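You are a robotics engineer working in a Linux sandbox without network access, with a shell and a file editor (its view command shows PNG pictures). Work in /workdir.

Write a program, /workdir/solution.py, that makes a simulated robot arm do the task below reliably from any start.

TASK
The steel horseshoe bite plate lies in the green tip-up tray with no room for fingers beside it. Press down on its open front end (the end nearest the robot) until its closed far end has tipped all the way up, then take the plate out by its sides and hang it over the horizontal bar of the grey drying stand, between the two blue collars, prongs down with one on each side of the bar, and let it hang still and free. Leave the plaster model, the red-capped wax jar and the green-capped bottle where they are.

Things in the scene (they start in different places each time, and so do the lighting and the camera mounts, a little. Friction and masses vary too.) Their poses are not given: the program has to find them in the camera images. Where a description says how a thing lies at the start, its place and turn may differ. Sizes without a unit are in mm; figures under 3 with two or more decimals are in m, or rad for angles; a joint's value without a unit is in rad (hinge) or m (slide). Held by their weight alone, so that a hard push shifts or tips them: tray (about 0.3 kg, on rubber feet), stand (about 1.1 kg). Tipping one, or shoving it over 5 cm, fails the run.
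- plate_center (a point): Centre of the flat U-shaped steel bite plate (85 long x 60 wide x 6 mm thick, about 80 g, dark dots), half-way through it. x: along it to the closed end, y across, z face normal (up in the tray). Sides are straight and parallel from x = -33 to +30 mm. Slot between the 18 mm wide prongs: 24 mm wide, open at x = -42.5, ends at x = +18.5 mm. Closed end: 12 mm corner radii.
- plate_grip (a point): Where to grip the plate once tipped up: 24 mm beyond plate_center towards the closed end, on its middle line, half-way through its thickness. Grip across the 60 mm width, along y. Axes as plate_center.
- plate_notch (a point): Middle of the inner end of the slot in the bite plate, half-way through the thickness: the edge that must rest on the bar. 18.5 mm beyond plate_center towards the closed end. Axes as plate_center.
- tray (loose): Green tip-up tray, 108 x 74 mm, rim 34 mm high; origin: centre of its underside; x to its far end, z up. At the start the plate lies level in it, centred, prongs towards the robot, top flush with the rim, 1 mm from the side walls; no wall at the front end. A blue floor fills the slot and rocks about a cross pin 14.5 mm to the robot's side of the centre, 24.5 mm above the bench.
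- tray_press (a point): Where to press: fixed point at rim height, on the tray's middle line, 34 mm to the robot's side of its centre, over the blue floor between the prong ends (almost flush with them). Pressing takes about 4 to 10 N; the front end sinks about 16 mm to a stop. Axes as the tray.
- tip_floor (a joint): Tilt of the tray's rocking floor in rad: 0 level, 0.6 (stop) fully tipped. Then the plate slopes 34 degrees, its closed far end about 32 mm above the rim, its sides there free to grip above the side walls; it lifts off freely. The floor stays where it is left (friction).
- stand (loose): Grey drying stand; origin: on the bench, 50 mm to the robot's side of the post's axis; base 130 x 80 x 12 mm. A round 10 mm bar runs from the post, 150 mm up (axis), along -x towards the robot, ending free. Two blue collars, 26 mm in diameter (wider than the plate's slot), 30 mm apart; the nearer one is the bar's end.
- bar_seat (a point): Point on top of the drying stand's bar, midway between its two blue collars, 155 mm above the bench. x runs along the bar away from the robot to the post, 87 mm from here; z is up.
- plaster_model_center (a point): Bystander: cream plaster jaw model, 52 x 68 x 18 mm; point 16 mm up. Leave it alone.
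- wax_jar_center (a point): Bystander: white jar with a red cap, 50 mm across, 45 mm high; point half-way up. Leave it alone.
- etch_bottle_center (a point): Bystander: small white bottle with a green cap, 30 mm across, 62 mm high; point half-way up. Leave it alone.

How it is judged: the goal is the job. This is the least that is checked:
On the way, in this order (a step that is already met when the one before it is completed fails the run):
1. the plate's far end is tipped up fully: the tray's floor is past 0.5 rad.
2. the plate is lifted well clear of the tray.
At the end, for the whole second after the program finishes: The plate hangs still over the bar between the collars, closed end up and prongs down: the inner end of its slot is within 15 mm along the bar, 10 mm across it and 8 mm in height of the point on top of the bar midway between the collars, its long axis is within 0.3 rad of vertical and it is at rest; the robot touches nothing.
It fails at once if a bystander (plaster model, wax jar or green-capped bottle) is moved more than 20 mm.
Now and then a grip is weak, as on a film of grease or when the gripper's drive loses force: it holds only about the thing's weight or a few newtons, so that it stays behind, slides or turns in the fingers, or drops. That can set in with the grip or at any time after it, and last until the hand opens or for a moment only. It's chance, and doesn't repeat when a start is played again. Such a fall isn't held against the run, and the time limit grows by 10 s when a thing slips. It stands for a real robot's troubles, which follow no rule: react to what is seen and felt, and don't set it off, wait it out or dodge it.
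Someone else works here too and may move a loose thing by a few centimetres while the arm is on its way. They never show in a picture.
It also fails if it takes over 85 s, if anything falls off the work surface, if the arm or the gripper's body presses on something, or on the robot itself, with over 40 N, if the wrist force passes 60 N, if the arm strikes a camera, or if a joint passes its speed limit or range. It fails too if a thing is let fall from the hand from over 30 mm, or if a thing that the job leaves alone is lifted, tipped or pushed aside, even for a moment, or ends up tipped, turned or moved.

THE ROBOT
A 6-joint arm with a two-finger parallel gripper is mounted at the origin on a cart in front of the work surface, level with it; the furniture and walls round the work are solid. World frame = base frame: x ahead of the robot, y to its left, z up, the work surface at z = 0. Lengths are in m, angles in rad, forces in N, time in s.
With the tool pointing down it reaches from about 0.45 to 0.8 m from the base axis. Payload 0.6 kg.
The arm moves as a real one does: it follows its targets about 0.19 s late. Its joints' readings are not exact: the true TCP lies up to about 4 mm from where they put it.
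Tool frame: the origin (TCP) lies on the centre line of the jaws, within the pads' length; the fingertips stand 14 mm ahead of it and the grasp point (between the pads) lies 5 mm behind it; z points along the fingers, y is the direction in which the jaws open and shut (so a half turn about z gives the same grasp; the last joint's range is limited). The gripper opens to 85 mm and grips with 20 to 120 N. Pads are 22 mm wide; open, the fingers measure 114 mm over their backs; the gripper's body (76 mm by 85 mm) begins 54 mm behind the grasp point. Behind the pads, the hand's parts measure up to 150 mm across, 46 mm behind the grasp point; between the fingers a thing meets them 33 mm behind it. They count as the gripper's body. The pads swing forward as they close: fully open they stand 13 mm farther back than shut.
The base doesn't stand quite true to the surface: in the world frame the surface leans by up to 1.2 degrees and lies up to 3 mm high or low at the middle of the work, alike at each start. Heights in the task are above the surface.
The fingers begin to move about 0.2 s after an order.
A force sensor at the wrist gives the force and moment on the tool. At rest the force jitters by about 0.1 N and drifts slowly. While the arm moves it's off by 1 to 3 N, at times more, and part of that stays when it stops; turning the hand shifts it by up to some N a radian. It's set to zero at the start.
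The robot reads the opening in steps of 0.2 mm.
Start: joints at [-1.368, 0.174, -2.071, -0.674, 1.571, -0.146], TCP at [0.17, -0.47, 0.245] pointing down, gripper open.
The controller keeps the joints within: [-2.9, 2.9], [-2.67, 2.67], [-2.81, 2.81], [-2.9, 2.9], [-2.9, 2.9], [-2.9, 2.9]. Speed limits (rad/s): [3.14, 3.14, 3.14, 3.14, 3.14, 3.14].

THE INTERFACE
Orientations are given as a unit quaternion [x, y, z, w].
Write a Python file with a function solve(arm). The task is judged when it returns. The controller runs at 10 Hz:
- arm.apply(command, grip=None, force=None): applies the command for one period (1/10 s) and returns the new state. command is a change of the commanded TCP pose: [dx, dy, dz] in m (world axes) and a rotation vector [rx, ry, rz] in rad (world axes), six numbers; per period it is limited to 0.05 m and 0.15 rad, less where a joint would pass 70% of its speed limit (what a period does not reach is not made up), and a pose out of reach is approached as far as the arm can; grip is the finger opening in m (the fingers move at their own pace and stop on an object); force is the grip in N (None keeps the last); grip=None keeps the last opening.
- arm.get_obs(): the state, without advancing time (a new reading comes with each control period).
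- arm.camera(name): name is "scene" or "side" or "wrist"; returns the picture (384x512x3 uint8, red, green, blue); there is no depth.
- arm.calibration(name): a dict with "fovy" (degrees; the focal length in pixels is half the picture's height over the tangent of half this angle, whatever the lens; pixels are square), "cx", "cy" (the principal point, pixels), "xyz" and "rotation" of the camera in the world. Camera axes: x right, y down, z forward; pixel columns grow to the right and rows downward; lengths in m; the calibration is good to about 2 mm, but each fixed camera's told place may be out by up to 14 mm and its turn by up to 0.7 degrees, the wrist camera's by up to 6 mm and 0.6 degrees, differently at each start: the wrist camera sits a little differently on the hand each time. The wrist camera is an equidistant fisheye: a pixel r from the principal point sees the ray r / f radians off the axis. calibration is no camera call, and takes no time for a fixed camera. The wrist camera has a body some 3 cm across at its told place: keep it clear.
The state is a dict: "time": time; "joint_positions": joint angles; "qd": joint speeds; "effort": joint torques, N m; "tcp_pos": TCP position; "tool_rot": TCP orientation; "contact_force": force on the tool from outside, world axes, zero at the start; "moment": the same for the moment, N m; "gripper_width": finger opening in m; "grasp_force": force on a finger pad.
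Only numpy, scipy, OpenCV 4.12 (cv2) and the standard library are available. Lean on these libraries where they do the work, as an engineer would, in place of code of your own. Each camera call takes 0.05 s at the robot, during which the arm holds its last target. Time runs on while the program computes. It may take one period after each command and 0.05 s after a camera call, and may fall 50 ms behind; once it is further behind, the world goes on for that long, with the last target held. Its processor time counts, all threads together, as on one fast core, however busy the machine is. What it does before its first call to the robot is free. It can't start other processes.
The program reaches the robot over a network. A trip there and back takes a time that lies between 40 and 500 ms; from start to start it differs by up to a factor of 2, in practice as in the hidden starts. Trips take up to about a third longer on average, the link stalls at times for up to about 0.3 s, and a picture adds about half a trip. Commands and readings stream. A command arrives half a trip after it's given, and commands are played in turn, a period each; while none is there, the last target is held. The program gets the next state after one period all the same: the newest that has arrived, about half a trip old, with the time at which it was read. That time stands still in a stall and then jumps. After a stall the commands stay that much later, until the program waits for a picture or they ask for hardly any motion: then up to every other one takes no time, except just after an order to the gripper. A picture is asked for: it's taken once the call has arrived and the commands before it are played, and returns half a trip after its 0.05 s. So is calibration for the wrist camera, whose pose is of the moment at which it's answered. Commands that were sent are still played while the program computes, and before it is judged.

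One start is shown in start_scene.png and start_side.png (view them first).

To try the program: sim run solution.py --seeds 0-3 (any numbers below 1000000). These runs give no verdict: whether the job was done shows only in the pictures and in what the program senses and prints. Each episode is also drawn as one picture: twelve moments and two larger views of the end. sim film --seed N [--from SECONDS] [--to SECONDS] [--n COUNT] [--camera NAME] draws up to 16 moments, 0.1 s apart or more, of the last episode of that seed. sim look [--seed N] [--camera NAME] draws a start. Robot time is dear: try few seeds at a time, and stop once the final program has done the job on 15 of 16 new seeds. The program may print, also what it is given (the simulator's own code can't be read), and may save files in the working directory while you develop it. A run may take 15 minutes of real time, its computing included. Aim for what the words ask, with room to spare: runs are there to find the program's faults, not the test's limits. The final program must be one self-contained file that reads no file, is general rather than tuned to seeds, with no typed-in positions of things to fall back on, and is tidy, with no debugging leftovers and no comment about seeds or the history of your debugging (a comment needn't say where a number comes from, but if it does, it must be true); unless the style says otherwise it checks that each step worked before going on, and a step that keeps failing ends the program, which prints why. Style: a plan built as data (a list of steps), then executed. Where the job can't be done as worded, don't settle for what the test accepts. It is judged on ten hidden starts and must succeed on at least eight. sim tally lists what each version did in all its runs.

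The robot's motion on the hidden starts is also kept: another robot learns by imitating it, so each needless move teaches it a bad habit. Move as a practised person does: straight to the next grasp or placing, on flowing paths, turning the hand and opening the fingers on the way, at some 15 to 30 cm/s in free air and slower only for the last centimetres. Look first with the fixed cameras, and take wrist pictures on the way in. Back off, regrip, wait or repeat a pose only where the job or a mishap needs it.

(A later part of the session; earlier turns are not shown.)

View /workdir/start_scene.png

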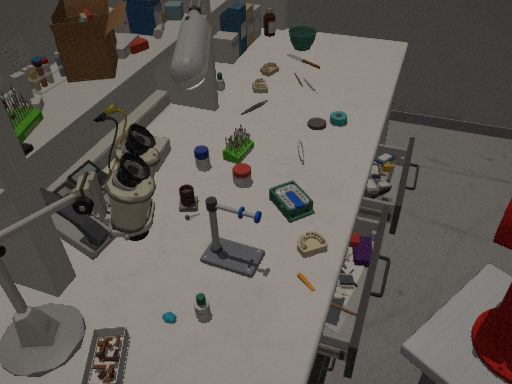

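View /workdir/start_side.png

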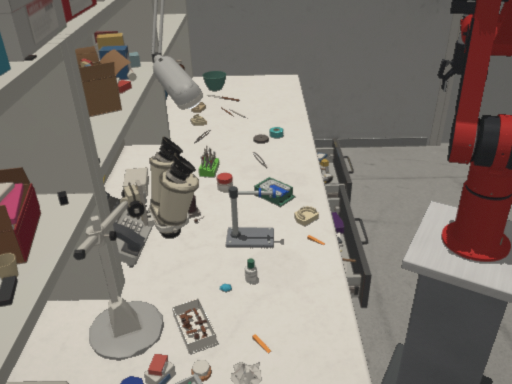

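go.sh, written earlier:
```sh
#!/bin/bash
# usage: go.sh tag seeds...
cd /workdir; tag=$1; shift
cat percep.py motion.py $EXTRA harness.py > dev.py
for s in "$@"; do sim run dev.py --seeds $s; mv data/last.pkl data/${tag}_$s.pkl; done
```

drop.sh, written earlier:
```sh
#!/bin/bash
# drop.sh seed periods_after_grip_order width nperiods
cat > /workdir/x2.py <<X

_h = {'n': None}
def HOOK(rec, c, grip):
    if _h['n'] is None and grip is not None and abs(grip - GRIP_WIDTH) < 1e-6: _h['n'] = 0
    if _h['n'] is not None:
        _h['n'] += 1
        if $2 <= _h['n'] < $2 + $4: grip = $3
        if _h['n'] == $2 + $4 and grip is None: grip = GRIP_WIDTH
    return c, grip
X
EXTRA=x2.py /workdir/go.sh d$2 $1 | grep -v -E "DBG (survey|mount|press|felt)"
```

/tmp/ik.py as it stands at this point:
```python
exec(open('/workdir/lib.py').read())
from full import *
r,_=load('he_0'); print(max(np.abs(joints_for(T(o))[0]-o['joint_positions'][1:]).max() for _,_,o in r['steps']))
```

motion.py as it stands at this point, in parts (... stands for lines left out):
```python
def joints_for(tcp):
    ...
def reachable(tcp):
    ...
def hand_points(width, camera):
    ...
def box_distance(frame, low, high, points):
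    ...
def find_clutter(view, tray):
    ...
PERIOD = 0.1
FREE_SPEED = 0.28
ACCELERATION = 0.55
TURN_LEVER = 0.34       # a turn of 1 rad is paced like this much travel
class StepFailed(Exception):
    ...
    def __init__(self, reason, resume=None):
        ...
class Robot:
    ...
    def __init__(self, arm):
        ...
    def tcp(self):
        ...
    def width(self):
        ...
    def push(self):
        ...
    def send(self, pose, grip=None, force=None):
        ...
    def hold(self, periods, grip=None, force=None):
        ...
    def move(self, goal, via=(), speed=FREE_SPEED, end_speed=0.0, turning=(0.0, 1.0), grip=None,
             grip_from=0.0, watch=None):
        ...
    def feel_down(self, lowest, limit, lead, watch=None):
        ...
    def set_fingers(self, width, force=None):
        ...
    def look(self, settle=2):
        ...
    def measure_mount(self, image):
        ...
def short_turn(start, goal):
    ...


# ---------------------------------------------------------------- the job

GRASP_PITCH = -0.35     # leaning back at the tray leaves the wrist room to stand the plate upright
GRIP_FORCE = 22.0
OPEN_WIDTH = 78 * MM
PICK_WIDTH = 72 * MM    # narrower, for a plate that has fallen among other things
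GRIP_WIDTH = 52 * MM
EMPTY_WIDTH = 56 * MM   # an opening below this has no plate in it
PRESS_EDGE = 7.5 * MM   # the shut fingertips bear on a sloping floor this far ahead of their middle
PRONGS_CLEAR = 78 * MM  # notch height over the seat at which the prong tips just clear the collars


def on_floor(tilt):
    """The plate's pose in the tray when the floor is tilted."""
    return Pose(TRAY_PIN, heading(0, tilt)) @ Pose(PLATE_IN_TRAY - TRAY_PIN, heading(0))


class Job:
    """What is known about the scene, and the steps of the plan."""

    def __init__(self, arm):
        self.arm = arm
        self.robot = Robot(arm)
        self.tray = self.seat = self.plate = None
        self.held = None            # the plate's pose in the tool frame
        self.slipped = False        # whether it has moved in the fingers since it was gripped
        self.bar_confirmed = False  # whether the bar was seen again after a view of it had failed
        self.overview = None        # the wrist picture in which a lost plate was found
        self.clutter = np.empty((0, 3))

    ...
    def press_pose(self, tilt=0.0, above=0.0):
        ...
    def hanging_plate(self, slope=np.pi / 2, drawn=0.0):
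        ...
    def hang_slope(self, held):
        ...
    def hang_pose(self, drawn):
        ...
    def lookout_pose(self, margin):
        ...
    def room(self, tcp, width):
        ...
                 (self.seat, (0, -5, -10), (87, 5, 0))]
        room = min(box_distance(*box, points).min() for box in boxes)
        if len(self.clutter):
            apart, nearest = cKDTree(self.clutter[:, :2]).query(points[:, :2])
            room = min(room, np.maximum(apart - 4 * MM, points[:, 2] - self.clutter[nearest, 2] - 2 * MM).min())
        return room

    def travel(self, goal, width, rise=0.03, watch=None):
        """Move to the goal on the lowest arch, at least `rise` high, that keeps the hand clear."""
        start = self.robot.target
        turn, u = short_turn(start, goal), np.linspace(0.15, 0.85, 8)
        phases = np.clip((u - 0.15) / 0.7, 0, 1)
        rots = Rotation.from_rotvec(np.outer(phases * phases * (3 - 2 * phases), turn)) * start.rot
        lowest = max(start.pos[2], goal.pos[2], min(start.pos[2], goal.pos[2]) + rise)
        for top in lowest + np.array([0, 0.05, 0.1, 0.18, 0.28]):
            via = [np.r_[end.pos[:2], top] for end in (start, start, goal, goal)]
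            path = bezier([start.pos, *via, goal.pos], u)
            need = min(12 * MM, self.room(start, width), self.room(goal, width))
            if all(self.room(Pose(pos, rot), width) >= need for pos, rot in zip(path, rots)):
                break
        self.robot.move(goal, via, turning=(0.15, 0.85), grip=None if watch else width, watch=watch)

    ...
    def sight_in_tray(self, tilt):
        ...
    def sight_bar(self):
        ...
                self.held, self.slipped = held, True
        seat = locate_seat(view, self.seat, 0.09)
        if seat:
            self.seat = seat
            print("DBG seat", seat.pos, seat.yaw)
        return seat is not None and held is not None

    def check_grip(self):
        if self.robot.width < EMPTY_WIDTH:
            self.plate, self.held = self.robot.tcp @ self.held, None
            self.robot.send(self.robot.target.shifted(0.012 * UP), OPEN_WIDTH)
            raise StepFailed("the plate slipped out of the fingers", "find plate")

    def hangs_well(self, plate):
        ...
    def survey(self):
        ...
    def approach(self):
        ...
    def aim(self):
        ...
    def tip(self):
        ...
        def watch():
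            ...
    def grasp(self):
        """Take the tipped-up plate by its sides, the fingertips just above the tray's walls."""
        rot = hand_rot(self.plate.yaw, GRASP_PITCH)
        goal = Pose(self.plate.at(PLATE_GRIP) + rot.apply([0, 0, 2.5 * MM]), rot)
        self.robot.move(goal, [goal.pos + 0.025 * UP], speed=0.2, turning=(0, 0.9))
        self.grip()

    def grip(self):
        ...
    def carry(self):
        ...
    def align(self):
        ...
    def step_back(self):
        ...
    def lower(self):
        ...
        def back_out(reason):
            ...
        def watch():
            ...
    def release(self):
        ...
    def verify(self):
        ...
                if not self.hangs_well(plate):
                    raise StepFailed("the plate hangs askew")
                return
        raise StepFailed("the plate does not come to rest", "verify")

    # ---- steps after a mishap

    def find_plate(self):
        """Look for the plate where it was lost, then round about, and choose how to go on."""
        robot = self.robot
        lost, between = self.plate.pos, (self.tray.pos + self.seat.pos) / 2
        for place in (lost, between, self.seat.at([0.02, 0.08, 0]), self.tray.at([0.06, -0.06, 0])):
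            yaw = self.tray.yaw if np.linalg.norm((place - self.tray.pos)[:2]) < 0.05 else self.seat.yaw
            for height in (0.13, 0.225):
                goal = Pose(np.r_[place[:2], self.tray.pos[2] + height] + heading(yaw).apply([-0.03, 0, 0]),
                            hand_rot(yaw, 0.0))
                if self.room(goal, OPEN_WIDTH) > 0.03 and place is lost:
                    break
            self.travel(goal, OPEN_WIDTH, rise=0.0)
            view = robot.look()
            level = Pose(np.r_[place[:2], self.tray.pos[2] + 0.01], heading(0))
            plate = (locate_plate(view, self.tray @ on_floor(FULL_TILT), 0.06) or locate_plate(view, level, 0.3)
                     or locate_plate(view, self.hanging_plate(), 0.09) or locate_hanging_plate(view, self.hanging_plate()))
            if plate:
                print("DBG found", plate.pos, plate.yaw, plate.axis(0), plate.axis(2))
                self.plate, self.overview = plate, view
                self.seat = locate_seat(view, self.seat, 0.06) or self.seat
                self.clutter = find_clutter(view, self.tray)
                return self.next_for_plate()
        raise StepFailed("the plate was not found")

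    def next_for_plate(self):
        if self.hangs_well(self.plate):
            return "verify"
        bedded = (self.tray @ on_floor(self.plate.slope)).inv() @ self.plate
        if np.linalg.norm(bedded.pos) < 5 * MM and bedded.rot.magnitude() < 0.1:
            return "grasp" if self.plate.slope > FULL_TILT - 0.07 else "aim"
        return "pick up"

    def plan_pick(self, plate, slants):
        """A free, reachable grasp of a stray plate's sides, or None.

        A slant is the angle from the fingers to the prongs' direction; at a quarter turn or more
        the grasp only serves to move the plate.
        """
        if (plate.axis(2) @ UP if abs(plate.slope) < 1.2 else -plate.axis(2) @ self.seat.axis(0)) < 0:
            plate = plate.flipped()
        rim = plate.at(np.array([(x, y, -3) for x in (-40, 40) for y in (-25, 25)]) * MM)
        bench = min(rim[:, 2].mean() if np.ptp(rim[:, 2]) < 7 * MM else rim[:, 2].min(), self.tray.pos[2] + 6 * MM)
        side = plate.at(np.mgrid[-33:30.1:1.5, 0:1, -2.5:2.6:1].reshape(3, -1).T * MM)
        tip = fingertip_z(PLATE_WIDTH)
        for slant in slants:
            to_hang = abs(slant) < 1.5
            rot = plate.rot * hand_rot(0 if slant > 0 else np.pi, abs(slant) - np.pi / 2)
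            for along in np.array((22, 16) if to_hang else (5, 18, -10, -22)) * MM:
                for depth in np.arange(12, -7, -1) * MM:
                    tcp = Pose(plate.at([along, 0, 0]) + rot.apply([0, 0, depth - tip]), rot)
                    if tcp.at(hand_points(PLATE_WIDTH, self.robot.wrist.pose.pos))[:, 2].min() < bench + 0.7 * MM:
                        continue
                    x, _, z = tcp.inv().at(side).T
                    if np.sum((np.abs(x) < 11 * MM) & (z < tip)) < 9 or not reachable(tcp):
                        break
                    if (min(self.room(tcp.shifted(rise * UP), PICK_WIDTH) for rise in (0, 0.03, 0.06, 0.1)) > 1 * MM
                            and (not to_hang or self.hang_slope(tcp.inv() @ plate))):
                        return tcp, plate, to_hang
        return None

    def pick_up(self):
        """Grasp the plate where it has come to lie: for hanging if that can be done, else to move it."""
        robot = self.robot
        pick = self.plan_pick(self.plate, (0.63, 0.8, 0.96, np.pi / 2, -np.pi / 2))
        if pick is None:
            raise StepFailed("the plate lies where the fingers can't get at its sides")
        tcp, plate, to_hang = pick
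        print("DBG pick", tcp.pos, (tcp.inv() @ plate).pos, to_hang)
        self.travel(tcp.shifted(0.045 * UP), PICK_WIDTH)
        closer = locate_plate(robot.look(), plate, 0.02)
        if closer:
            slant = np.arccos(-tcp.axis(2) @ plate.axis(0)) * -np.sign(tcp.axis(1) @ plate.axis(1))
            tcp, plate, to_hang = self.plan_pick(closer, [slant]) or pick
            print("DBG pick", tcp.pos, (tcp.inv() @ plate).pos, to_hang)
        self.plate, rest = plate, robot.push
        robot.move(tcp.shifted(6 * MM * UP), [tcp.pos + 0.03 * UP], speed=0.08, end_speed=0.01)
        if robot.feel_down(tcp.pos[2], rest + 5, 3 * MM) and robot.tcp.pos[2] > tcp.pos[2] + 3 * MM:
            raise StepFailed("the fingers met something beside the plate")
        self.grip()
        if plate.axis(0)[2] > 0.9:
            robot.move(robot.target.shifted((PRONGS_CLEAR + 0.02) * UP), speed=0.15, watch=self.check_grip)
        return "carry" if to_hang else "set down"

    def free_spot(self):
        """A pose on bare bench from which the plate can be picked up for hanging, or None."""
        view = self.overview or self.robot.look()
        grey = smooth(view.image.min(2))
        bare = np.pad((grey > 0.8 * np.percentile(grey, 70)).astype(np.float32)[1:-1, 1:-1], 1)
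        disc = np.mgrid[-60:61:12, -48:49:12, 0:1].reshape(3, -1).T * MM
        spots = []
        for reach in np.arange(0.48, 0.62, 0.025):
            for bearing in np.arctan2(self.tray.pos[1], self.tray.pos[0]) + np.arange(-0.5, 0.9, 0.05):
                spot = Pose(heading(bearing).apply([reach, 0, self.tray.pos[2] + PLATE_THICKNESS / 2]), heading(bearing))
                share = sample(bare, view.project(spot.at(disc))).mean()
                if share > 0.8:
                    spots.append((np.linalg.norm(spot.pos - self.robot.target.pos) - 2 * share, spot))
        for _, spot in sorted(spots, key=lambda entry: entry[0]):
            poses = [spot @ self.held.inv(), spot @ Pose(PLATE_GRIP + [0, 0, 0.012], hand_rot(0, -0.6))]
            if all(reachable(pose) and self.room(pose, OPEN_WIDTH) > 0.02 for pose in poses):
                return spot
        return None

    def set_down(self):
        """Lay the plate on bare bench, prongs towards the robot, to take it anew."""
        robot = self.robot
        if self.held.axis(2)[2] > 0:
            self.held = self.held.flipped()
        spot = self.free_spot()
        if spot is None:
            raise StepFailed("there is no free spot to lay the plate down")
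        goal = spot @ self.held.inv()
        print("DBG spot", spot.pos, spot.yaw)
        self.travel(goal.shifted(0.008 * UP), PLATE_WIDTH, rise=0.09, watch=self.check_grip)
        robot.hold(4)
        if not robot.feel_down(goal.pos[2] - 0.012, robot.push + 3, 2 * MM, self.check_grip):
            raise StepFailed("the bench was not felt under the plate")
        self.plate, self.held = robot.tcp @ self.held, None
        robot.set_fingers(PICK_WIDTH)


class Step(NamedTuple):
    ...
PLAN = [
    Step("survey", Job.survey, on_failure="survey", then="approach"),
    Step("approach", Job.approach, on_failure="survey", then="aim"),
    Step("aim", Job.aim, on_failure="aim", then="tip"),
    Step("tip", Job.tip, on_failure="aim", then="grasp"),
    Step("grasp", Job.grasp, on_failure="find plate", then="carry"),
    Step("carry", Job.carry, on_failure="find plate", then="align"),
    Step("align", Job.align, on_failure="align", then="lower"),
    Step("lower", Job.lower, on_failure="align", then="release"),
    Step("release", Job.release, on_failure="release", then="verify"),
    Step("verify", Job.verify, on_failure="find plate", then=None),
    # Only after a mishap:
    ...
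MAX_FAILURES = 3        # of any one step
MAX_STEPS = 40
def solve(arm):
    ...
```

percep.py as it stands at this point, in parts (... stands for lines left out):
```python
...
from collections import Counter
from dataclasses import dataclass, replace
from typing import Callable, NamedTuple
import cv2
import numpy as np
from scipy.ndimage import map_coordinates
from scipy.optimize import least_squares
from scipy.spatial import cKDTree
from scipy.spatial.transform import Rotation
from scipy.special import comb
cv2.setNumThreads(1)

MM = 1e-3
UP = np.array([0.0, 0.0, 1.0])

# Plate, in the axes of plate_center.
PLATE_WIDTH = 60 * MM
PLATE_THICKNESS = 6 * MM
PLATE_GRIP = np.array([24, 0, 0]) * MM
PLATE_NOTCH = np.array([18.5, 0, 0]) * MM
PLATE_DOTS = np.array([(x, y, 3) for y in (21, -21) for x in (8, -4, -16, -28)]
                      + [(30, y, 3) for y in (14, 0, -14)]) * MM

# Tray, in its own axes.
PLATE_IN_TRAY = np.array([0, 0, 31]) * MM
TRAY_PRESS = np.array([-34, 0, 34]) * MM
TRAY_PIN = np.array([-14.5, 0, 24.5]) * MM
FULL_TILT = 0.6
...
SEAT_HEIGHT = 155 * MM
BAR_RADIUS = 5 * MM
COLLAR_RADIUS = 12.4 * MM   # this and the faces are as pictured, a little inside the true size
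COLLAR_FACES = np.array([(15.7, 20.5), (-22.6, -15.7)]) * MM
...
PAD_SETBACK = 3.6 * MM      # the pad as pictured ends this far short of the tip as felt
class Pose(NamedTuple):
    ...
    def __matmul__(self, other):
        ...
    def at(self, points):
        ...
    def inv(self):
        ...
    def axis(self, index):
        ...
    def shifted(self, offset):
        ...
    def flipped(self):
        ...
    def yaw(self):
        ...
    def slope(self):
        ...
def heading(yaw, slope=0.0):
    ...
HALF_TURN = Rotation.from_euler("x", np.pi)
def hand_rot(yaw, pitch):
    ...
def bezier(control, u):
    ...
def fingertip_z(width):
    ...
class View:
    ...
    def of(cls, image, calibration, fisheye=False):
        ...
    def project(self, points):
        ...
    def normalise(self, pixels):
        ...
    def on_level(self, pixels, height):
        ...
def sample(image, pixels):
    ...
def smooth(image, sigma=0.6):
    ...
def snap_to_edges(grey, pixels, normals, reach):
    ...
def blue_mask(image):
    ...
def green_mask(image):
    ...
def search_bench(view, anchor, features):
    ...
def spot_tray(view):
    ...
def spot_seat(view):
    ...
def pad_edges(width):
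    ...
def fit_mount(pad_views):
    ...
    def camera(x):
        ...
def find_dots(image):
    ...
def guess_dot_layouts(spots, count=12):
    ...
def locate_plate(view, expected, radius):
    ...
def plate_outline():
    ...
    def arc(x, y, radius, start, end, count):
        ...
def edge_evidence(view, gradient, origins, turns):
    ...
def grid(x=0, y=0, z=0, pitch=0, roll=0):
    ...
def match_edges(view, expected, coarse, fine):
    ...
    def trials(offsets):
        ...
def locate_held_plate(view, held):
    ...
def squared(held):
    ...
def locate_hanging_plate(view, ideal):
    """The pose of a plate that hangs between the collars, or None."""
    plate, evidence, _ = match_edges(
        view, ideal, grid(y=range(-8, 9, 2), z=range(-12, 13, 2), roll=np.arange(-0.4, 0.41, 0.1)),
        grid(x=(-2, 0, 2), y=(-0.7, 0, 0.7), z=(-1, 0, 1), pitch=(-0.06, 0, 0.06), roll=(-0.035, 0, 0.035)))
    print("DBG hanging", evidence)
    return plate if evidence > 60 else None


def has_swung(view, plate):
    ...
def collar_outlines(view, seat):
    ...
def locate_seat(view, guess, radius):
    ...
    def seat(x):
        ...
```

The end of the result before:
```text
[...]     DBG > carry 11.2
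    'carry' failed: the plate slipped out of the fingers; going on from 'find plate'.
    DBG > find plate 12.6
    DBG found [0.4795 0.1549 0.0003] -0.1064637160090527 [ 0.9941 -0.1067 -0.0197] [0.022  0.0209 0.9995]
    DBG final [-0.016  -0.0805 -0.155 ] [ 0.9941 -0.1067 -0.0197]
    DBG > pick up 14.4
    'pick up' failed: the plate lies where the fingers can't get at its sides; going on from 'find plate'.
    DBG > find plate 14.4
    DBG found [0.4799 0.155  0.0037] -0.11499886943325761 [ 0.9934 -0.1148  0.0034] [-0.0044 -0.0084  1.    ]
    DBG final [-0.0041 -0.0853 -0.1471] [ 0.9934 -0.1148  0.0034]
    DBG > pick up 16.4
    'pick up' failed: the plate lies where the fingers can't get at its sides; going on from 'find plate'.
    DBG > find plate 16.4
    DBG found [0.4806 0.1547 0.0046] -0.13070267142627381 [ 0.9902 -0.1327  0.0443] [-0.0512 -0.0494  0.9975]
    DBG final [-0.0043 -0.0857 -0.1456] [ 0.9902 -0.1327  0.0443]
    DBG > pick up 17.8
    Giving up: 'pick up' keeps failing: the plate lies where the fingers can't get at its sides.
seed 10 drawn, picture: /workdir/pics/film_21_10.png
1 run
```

```bash
cd /workdir; python3 - <<'E'
exec(open('/workdir/lib.py').read())
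ims=[]
r,V=load('d43_9'); ims+=[V[k][0].image for k in (3,4,5,6,7)]
r,V=load('d15_10'); ims+=[V[k][0].image for k in (2,3,4)]
sheet(ims,4)
E
```

View /tmp/m.png

```bash
cd /workdir; sim film --seed 9 --from 14.5 --to 24 --n 16 --camera scene
```

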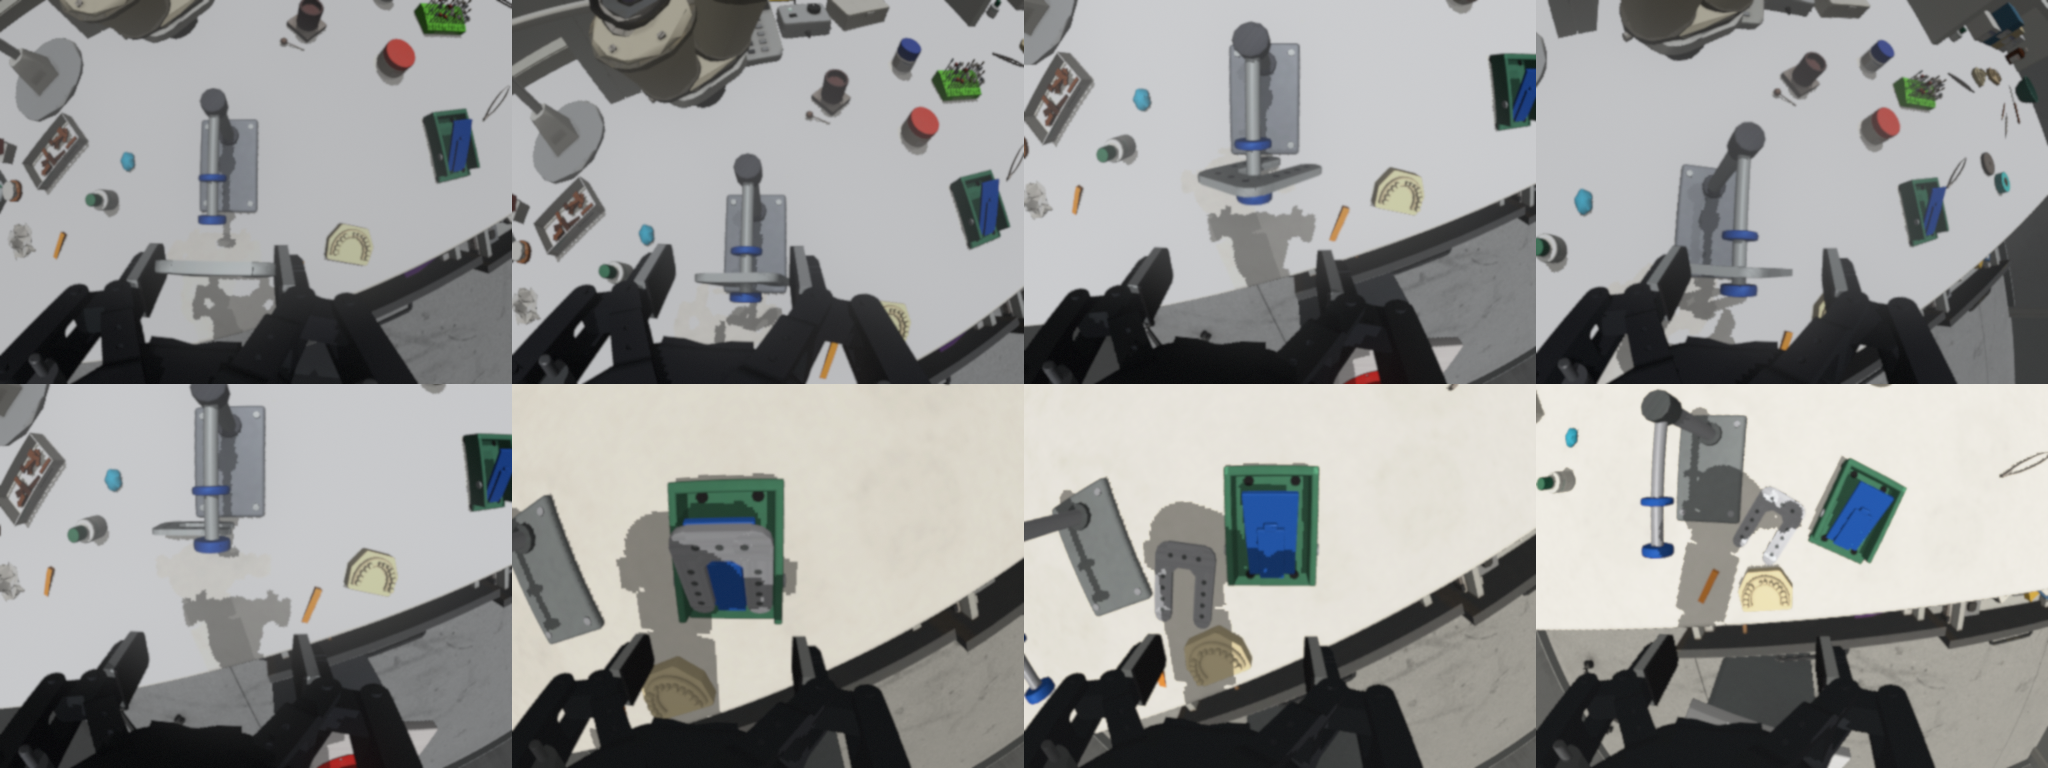

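```text
picture: /workdir/pics/part_0_9.png
```

```bash
cd /workdir; python3 - <<'E'
s=open('motion.py').read()
def rep(a,b):
    global s
    assert s.count(a)==1,a
    s=s.replace(a,b)
rep('''PICK_WIDTH = 72 * MM    # narrower, for a plate that has fallen among other things
GRIP_WIDTH = 52 * MM
EMPTY_WIDTH = 56 * MM   # an opening below this has no plate in it
''','''PICK_PLAY = 10 * MM     # extra opening round a plate that has fallen among other things
SQUEEZE = 8 * MM        # the fingers are ordered this much narrower than what they hold
''')
rep('''class Job:
''','''class Pick(NamedTuple):
    """A grasp of a stray plate, across its whole width or across one prong."""
    tcp: Pose
    plate: Pose
    slant: float
    span: float
    to_hang: bool


class Job:
''')
rep("        self.slipped = False  ","        self.span = PLATE_WIDTH     # the width of what is gripped\n        self.slipped = False  ")
rep("if self.robot.width < EMPTY_WIDTH:","if self.robot.width < self.span - SQUEEZE / 2:")
rep("self.robot.target.shifted(0.012 * UP), OPEN_WIDTH)","self.robot.target.shifted(0.012 * UP), OPEN_WIDTH)")
a=s.index("        self.grip()\n\n    def grip"); b=s.index("    def carry")
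s=s[:a]+'''        self.grip(PLATE_WIDTH)

'''+s[b:]
rep('''    def check_grip(self):''','''    def grip(self, span):
        """Close the fingers on the plate and check the opening and the force."""
        robot = self.robot
        robot.set_fingers(span - SQUEEZE, GRIP_FORCE)
        if robot.state["grasp_force"] < GRIP_FORCE / 3:
            robot.hold(2)
        print("DBG grip", robot.width, robot.state["grasp_force"], robot.state["contact_force"])
        if abs(robot.width - span) > SQUEEZE / 2 or robot.state["grasp_force"] < GRIP_FORCE / 3:
            robot.set_fingers(span + PICK_PLAY)
            raise StepFailed("the fingers did not close firmly on the plate")
        held = robot.tcp.inv() @ self.plate
        self.held, self.span, self.slipped = squared(held) if span == PLATE_WIDTH else held, span, False

    def check_grip(self):''')
a=s.index("    def find_plate"); b=s.index("    def next_for_plate")
s=s[:a]+'''    def search_poses(self):
        """Where to look for a lost plate: over the place where it was lost, then round about."""
        lost = self.plate.pos
        on_bar = self.seat.at([0.055, 0, 0])
        places = [on_bar if np.linalg.norm((lost - self.seat.pos)[:2]) < 0.025 else lost,
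                  (self.tray.pos + self.seat.pos) / 2, self.seat.at([0, 0.09, 0]), self.tray.at([0.06, -0.06, 0])]
        for index, place in enumerate(places):
            yaw = self.tray.yaw if np.linalg.norm((place - self.tray.pos)[:2]) < 0.08 else self.seat.yaw
            high = Pose(np.r_[place[:2], self.seat.pos[2] + 0.07] + heading(yaw).apply([-0.03, 0, 0]), hand_rot(yaw, 0))
            low = high.shifted(-0.1 * UP)
            if index == 0 and min(self.room(low, OPEN_WIDTH), self.room(high, OPEN_WIDTH)) > 0.03:
                yield low
            if reachable(high):
                yield high

    def find_plate(self):
        """Look for the plate and choose how to go on."""
        for pose in self.search_poses():
            self.travel(pose, OPEN_WIDTH)
            view = self.robot.look()
            self.seat = locate_seat(view, self.seat, 0.06) or self.seat
            level = Pose(np.r_[pose.pos[:2], self.tray.pos[2] + 0.01], heading(0))
            plate = (locate_plate(view, self.tray @ on_floor(FULL_TILT), 0.06) or locate_plate(view, level, 0.3)
                     or locate_plate(view, self.hanging_plate(), 0.09)
                     or locate_hanging_plate(view, self.hanging_plate()))
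            if plate:
                print("DBG found", plate.pos, plate.yaw, plate.axis(0), plate.axis(2))
                self.plate, self.overview, self.clutter = plate, view, find_clutter(view, self.tray)
                return self.next_for_plate()
        raise StepFailed("the plate was not found")

'''+s[b:]
a=s.index("    def plan_pick"); b=s.index("    def free_spot")
s=s[:a]+'''    def plan_pick(self, plate, ways):
        """The first free and reachable grasp of a stray plate, or None.

        A way is a slant (the angle from the fingers to the prongs' direction, negative with the hand
        turned round) and the grasp's distance from the plate's middle line.  An upright hand only
        serves to move the plate.
        """
        upright = abs(plate.axis(2)[2]) < 0.35
        if plate.axis(2) @ (-self.seat.axis(0) if upright else UP) < 0:
            plate = plate.flipped()
        feet = plate.at(np.array([(x, y, -3) for x in (-40, 40) for y in (-25, 25)]) * MM)[:, 2]
        bench = min(feet.mean() if np.ptp(feet) < 7 * MM else feet.min(), self.tray.pos[2] + 6 * MM)
        side = plate.at(np.mgrid[-33:30.1:1.5, 0:1, -2.5:2.6:1].reshape(3, -1).T * MM)
        for slant, across in ways:
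            to_hang, span = abs(slant) < np.pi / 2, PRONG_WIDTH if across else PLATE_WIDTH
            rot = plate.rot * hand_rot(0 if slant > 0 else np.pi, abs(slant) - np.pi / 2)
            tip, hand = fingertip_z(span), hand_points(span, self.robot.wrist.pose.pos)
            for along in np.array((22, 16) if to_hang else (0, -12, -24) if across else (5, 18, -10, -22)) * MM:
                for depth in np.arange(12, -7, -1) * MM:
                    tcp = Pose(plate.at([along, across, 0]) + rot.apply([0, 0, depth - tip]), rot)
                    if tcp.at(hand)[:, 2].min() < bench + 0.7 * MM:
                        continue
                    x, _, z = tcp.inv().at(side).T
                    if np.sum((np.abs(x) < 11 * MM) & (z < tip)) < 9 or not reachable(tcp):
                        break
                    if all(self.room(tcp.shifted(rise * UP), span + PICK_PLAY) > MM for rise in (0, 0.03, 0.06, 0.1)):
                        if not to_hang or self.hang_slope(tcp.inv() @ plate):
                            return Pick(tcp, plate, slant, span, to_hang)
        return None

    def pick_up(self):
        """Grasp the plate where it has come to lie: for hanging if that can be done, else to move it."""
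        robot = self.robot
        ways = [(slant, 0) for slant in (0.63, 0.8, 0.96)]
        ways += [(slant, across) for across in (0, PRONG_MIDDLE, -PRONG_MIDDLE) for slant in (np.pi / 2, -np.pi / 2)]
        pick = self.plan_pick(self.plate, ways)
        if pick is None:
            raise StepFailed("the plate lies where the fingers can't get at it")
        print("DBG pick", pick.tcp.pos, (pick.tcp.inv() @ pick.plate).pos, pick[2:])
        self.travel(pick.tcp.shifted(0.045 * UP), pick.span + PICK_PLAY)
        closer = locate_plate(robot.look(), pick.plate, 0.02)
        if closer:
            same = pick.tcp.inv() @ pick.plate
            ways = [way for way in ways if way[0] == pick.slant and abs(abs(same.pos[1]) - abs(way[1])) < MM]
            better = self.plan_pick(closer, ways)
            if better and np.linalg.norm(better.tcp.pos - pick.tcp.pos) < 0.02:
                pick = better
            print("DBG pick", pick.tcp.pos, (pick.tcp.inv() @ pick.plate).pos, pick[2:])
        self.plate, rest, depth = pick.plate, robot.push, pick.tcp.pos[2]
        robot.move(pick.tcp.shifted(6 * MM * UP), [pick.tcp.pos + 0.03 * UP], speed=0.08, end_speed=0.01)
        if robot.feel_down(depth, rest + 5, 3 * MM) and robot.tcp.pos[2] > depth + 3 * MM:
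            raise StepFailed("the fingers met something beside the plate")
        self.grip(pick.span)
        if pick.plate.pos[2] > self.seat.pos[2] - 0.06:
            off_bar = pick.plate.axis(0) * PRONGS_CLEAR
            robot.move(robot.target.shifted(off_bar + 0.03 * UP), [robot.target.pos + off_bar], speed=0.15,
                       watch=self.check_grip)
        return "carry" if pick.to_hang else "set down"

'''+s[b:]
rep("goal.shifted(0.008 * UP), PLATE_WIDTH, rise=0.09","goal.shifted(0.008 * UP), self.span, rise=0.09")
rep("        robot.set_fingers(PICK_WIDTH)","        robot.set_fingers(self.span + PICK_PLAY)\n        robot.move(robot.target.shifted(0.02 * UP), end_speed=0.1)")
rep("def travel(self, goal, width, rise=0.03,","def travel(self, goal, width, rise=0.0,")
rep("grip=None if watch else width, watch=watch)","grip=None if watch else width, grip_from=0.2, watch=watch)")
open('motion.py','w').write(s)
s=open('percep.py').read()
rep("PLATE_THICKNESS = 6 * MM\n","PLATE_THICKNESS = 6 * MM\nPRONG_WIDTH = 18 * MM\nPRONG_MIDDLE = 21 * MM\n")
rep("evidence > 60","evidence > 95")
open('percep.py','w').write(s)
E
sed -i 's/GRIP_WIDTH/0.052/g' drop.sh; ./go.sh c 8 9 | grep -E "seed|peaks|>|fail|final|seat|hanging|Giv|Error"; ./drop.sh 10 15 0.0603 1
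```

```text
seed 8: ran (20.99 s)
  peaks (forces smoothed over 0.04 s; joint_speed as a share of its limit): {'wrist_N': 21.33, 'joint_speed': 0.37}
    DBG > survey 0.0
    DBG > approach 0.0
    DBG > aim 4.7
    DBG > tip 6.0
    DBG > grasp 9.5
    DBG > carry 11.3
    DBG seat [0.5631 0.2362 0.1496] 0.31048019634214824
    DBG > align 13.8
    DBG seat [0.5643 0.2349 0.1527] 0.3085142439329246
    DBG > lower 15.4
    DBG seat z [0.565  0.2351 0.1576] True [0.5651 0.2352 0.1581]
    DBG > release 17.5
    DBG > verify 18.9
    DBG hanging 139.3629079115263
    DBG final [-0.001  -0.0005  0.002 ] [ 0.0106 -0.0333  0.9994]
seed 8 drawn, picture: /workdir/pics/film_22_8.png
seed 9: ran (21.53 s, 0.25 s of it while the program computed)
  peaks (forces smoothed over 0.04 s; joint_speed as a share of its limit): {'wrist_N': 21.79, 'joint_speed': 0.39}
    DBG > survey 0.0
    DBG > approach 0.0
    DBG > aim 4.7
    DBG > tip 6.0
    DBG > grasp 9.3
    DBG > carry 11.1
    DBG seat [0.466  0.3112 0.1537] 0.20212551652052424
    DBG > align 14.1
    DBG seat [0.4672 0.3101 0.1556] 0.18854663911568983
    DBG > lower 15.7
    DBG seat z [0.4679 0.3102 0.1605] True [0.4679 0.31   0.1592]
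    DBG > release 18.1
    DBG > verify 19.5
    DBG hanging 149.0000693068371
    DBG final [-0.001  -0.0013  0.002 ] [ 0. -0.  1.]
seed 9 drawn, picture: /workdir/pics/film_23_9.png
seed 10: ran (41.08 s, 0.2 s of it while the program computed)
  peaks (forces smoothed over 0.04 s; joint_speed as a share of its limit): {'wrist_N': 32.24, 'joint_speed': 0.39}
  printed:
    DBG > survey 0.0
    DBG > approach 0.0
    DBG tray [0.5374 0.071  0.0008] 0.04276360675670316 -0.004302316805495813 -0.020857058014600992
    DBG > aim 4.6
    DBG tray [ 0.5374  0.0701 -0.0005] 0.04357899586158175 -0.02116911701220157 -0.008556516907788364
    DBG > tip 5.9
    DBG tray [ 0.538   0.0705 -0.0004] 0.04284020393091081 0.5873956289125339 -0.0011417851650595556
    DBG > grasp 9.4
    DBG grip 0.05921 27.107331231236458 [-0.8673 -0.4309  1.4342]
    DBG > carry 11.2
    'carry' failed: the plate slipped out of the fingers; going on from 'find plate'.
    DBG > find plate 12.6
    DBG found [ 0.4793  0.155  -0.0001] -0.1001622350797232 [ 0.9944 -0.1011 -0.0304] [0.034  0.0341 0.9988]
    DBG final [-0.0162 -0.0803 -0.1556] [ 0.9944 -0.1011 -0.0304]
    DBG > pick up 14.4
    DBG pick [0.4657 0.1357 0.0133] [ 0.012  -0.021   0.0122] (1.5707963267948966, 0.018000000000000002, False)
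    DBG pick [0.4665 0.1356 0.0147] [ 0.012  -0.021   0.0122] (1.5707963267948966, 0.018000000000000002, False)
    DBG grip 0.01705 26.249353116145357 [-1.9196 -4.4664  5.627 ]
    DBG > set down 18.7
    DBG spot [ 0.5536 -0.0387  0.0026] -0.06978427238931631
    DBG > find plate 23.2
    DBG found [ 0.5544 -0.04    0.0026] -0.049026416501391015 [ 0.9988 -0.049  -0.0077] [0.0079 0.0051 1.    ]
    DBG final [-0.0335 -0.2876 -0.1525] [ 0.9988 -0.049  -0.0077]
    DBG > pick up 25.1
    DBG pick [ 0.5791 -0.0412  0.0148] [-0.0131  0.      0.0243] (0.96, 0.06, True)
    DBG pick [ 0.5795 -0.0413  0.0133] [-0.0131 -0.      0.0243] (0.96, 0.06, True)
    DBG grip 0.058745 23.879399076104164 [ 0.0333 -0.6552  1.352 ]
    DBG > carry 30.3
    DBG seat [0.4726 0.233  0.154 ] 0.35667749119768044
    DBG > align 33.6
    DBG seat [0.4742 0.2324 0.1549] 0.3530875521331588
    DBG > lower 35.3
    DBG seat z [0.4649 0.229  0.1638] True [0.4656 0.2292 0.1632]
    DBG > release 37.6
    DBG > verify 39.0
    DBG hanging 107.32491917832564
    DBG swung 112.49859003516488 112.49859003516488
    DBG final [-0.001   0.0005  0.    ] [-0.0121  0.0328  0.9994]
    The plate hangs still on the bar.
seed 10 drawn, picture: /workdir/pics/film_24_10.png
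1 run
```

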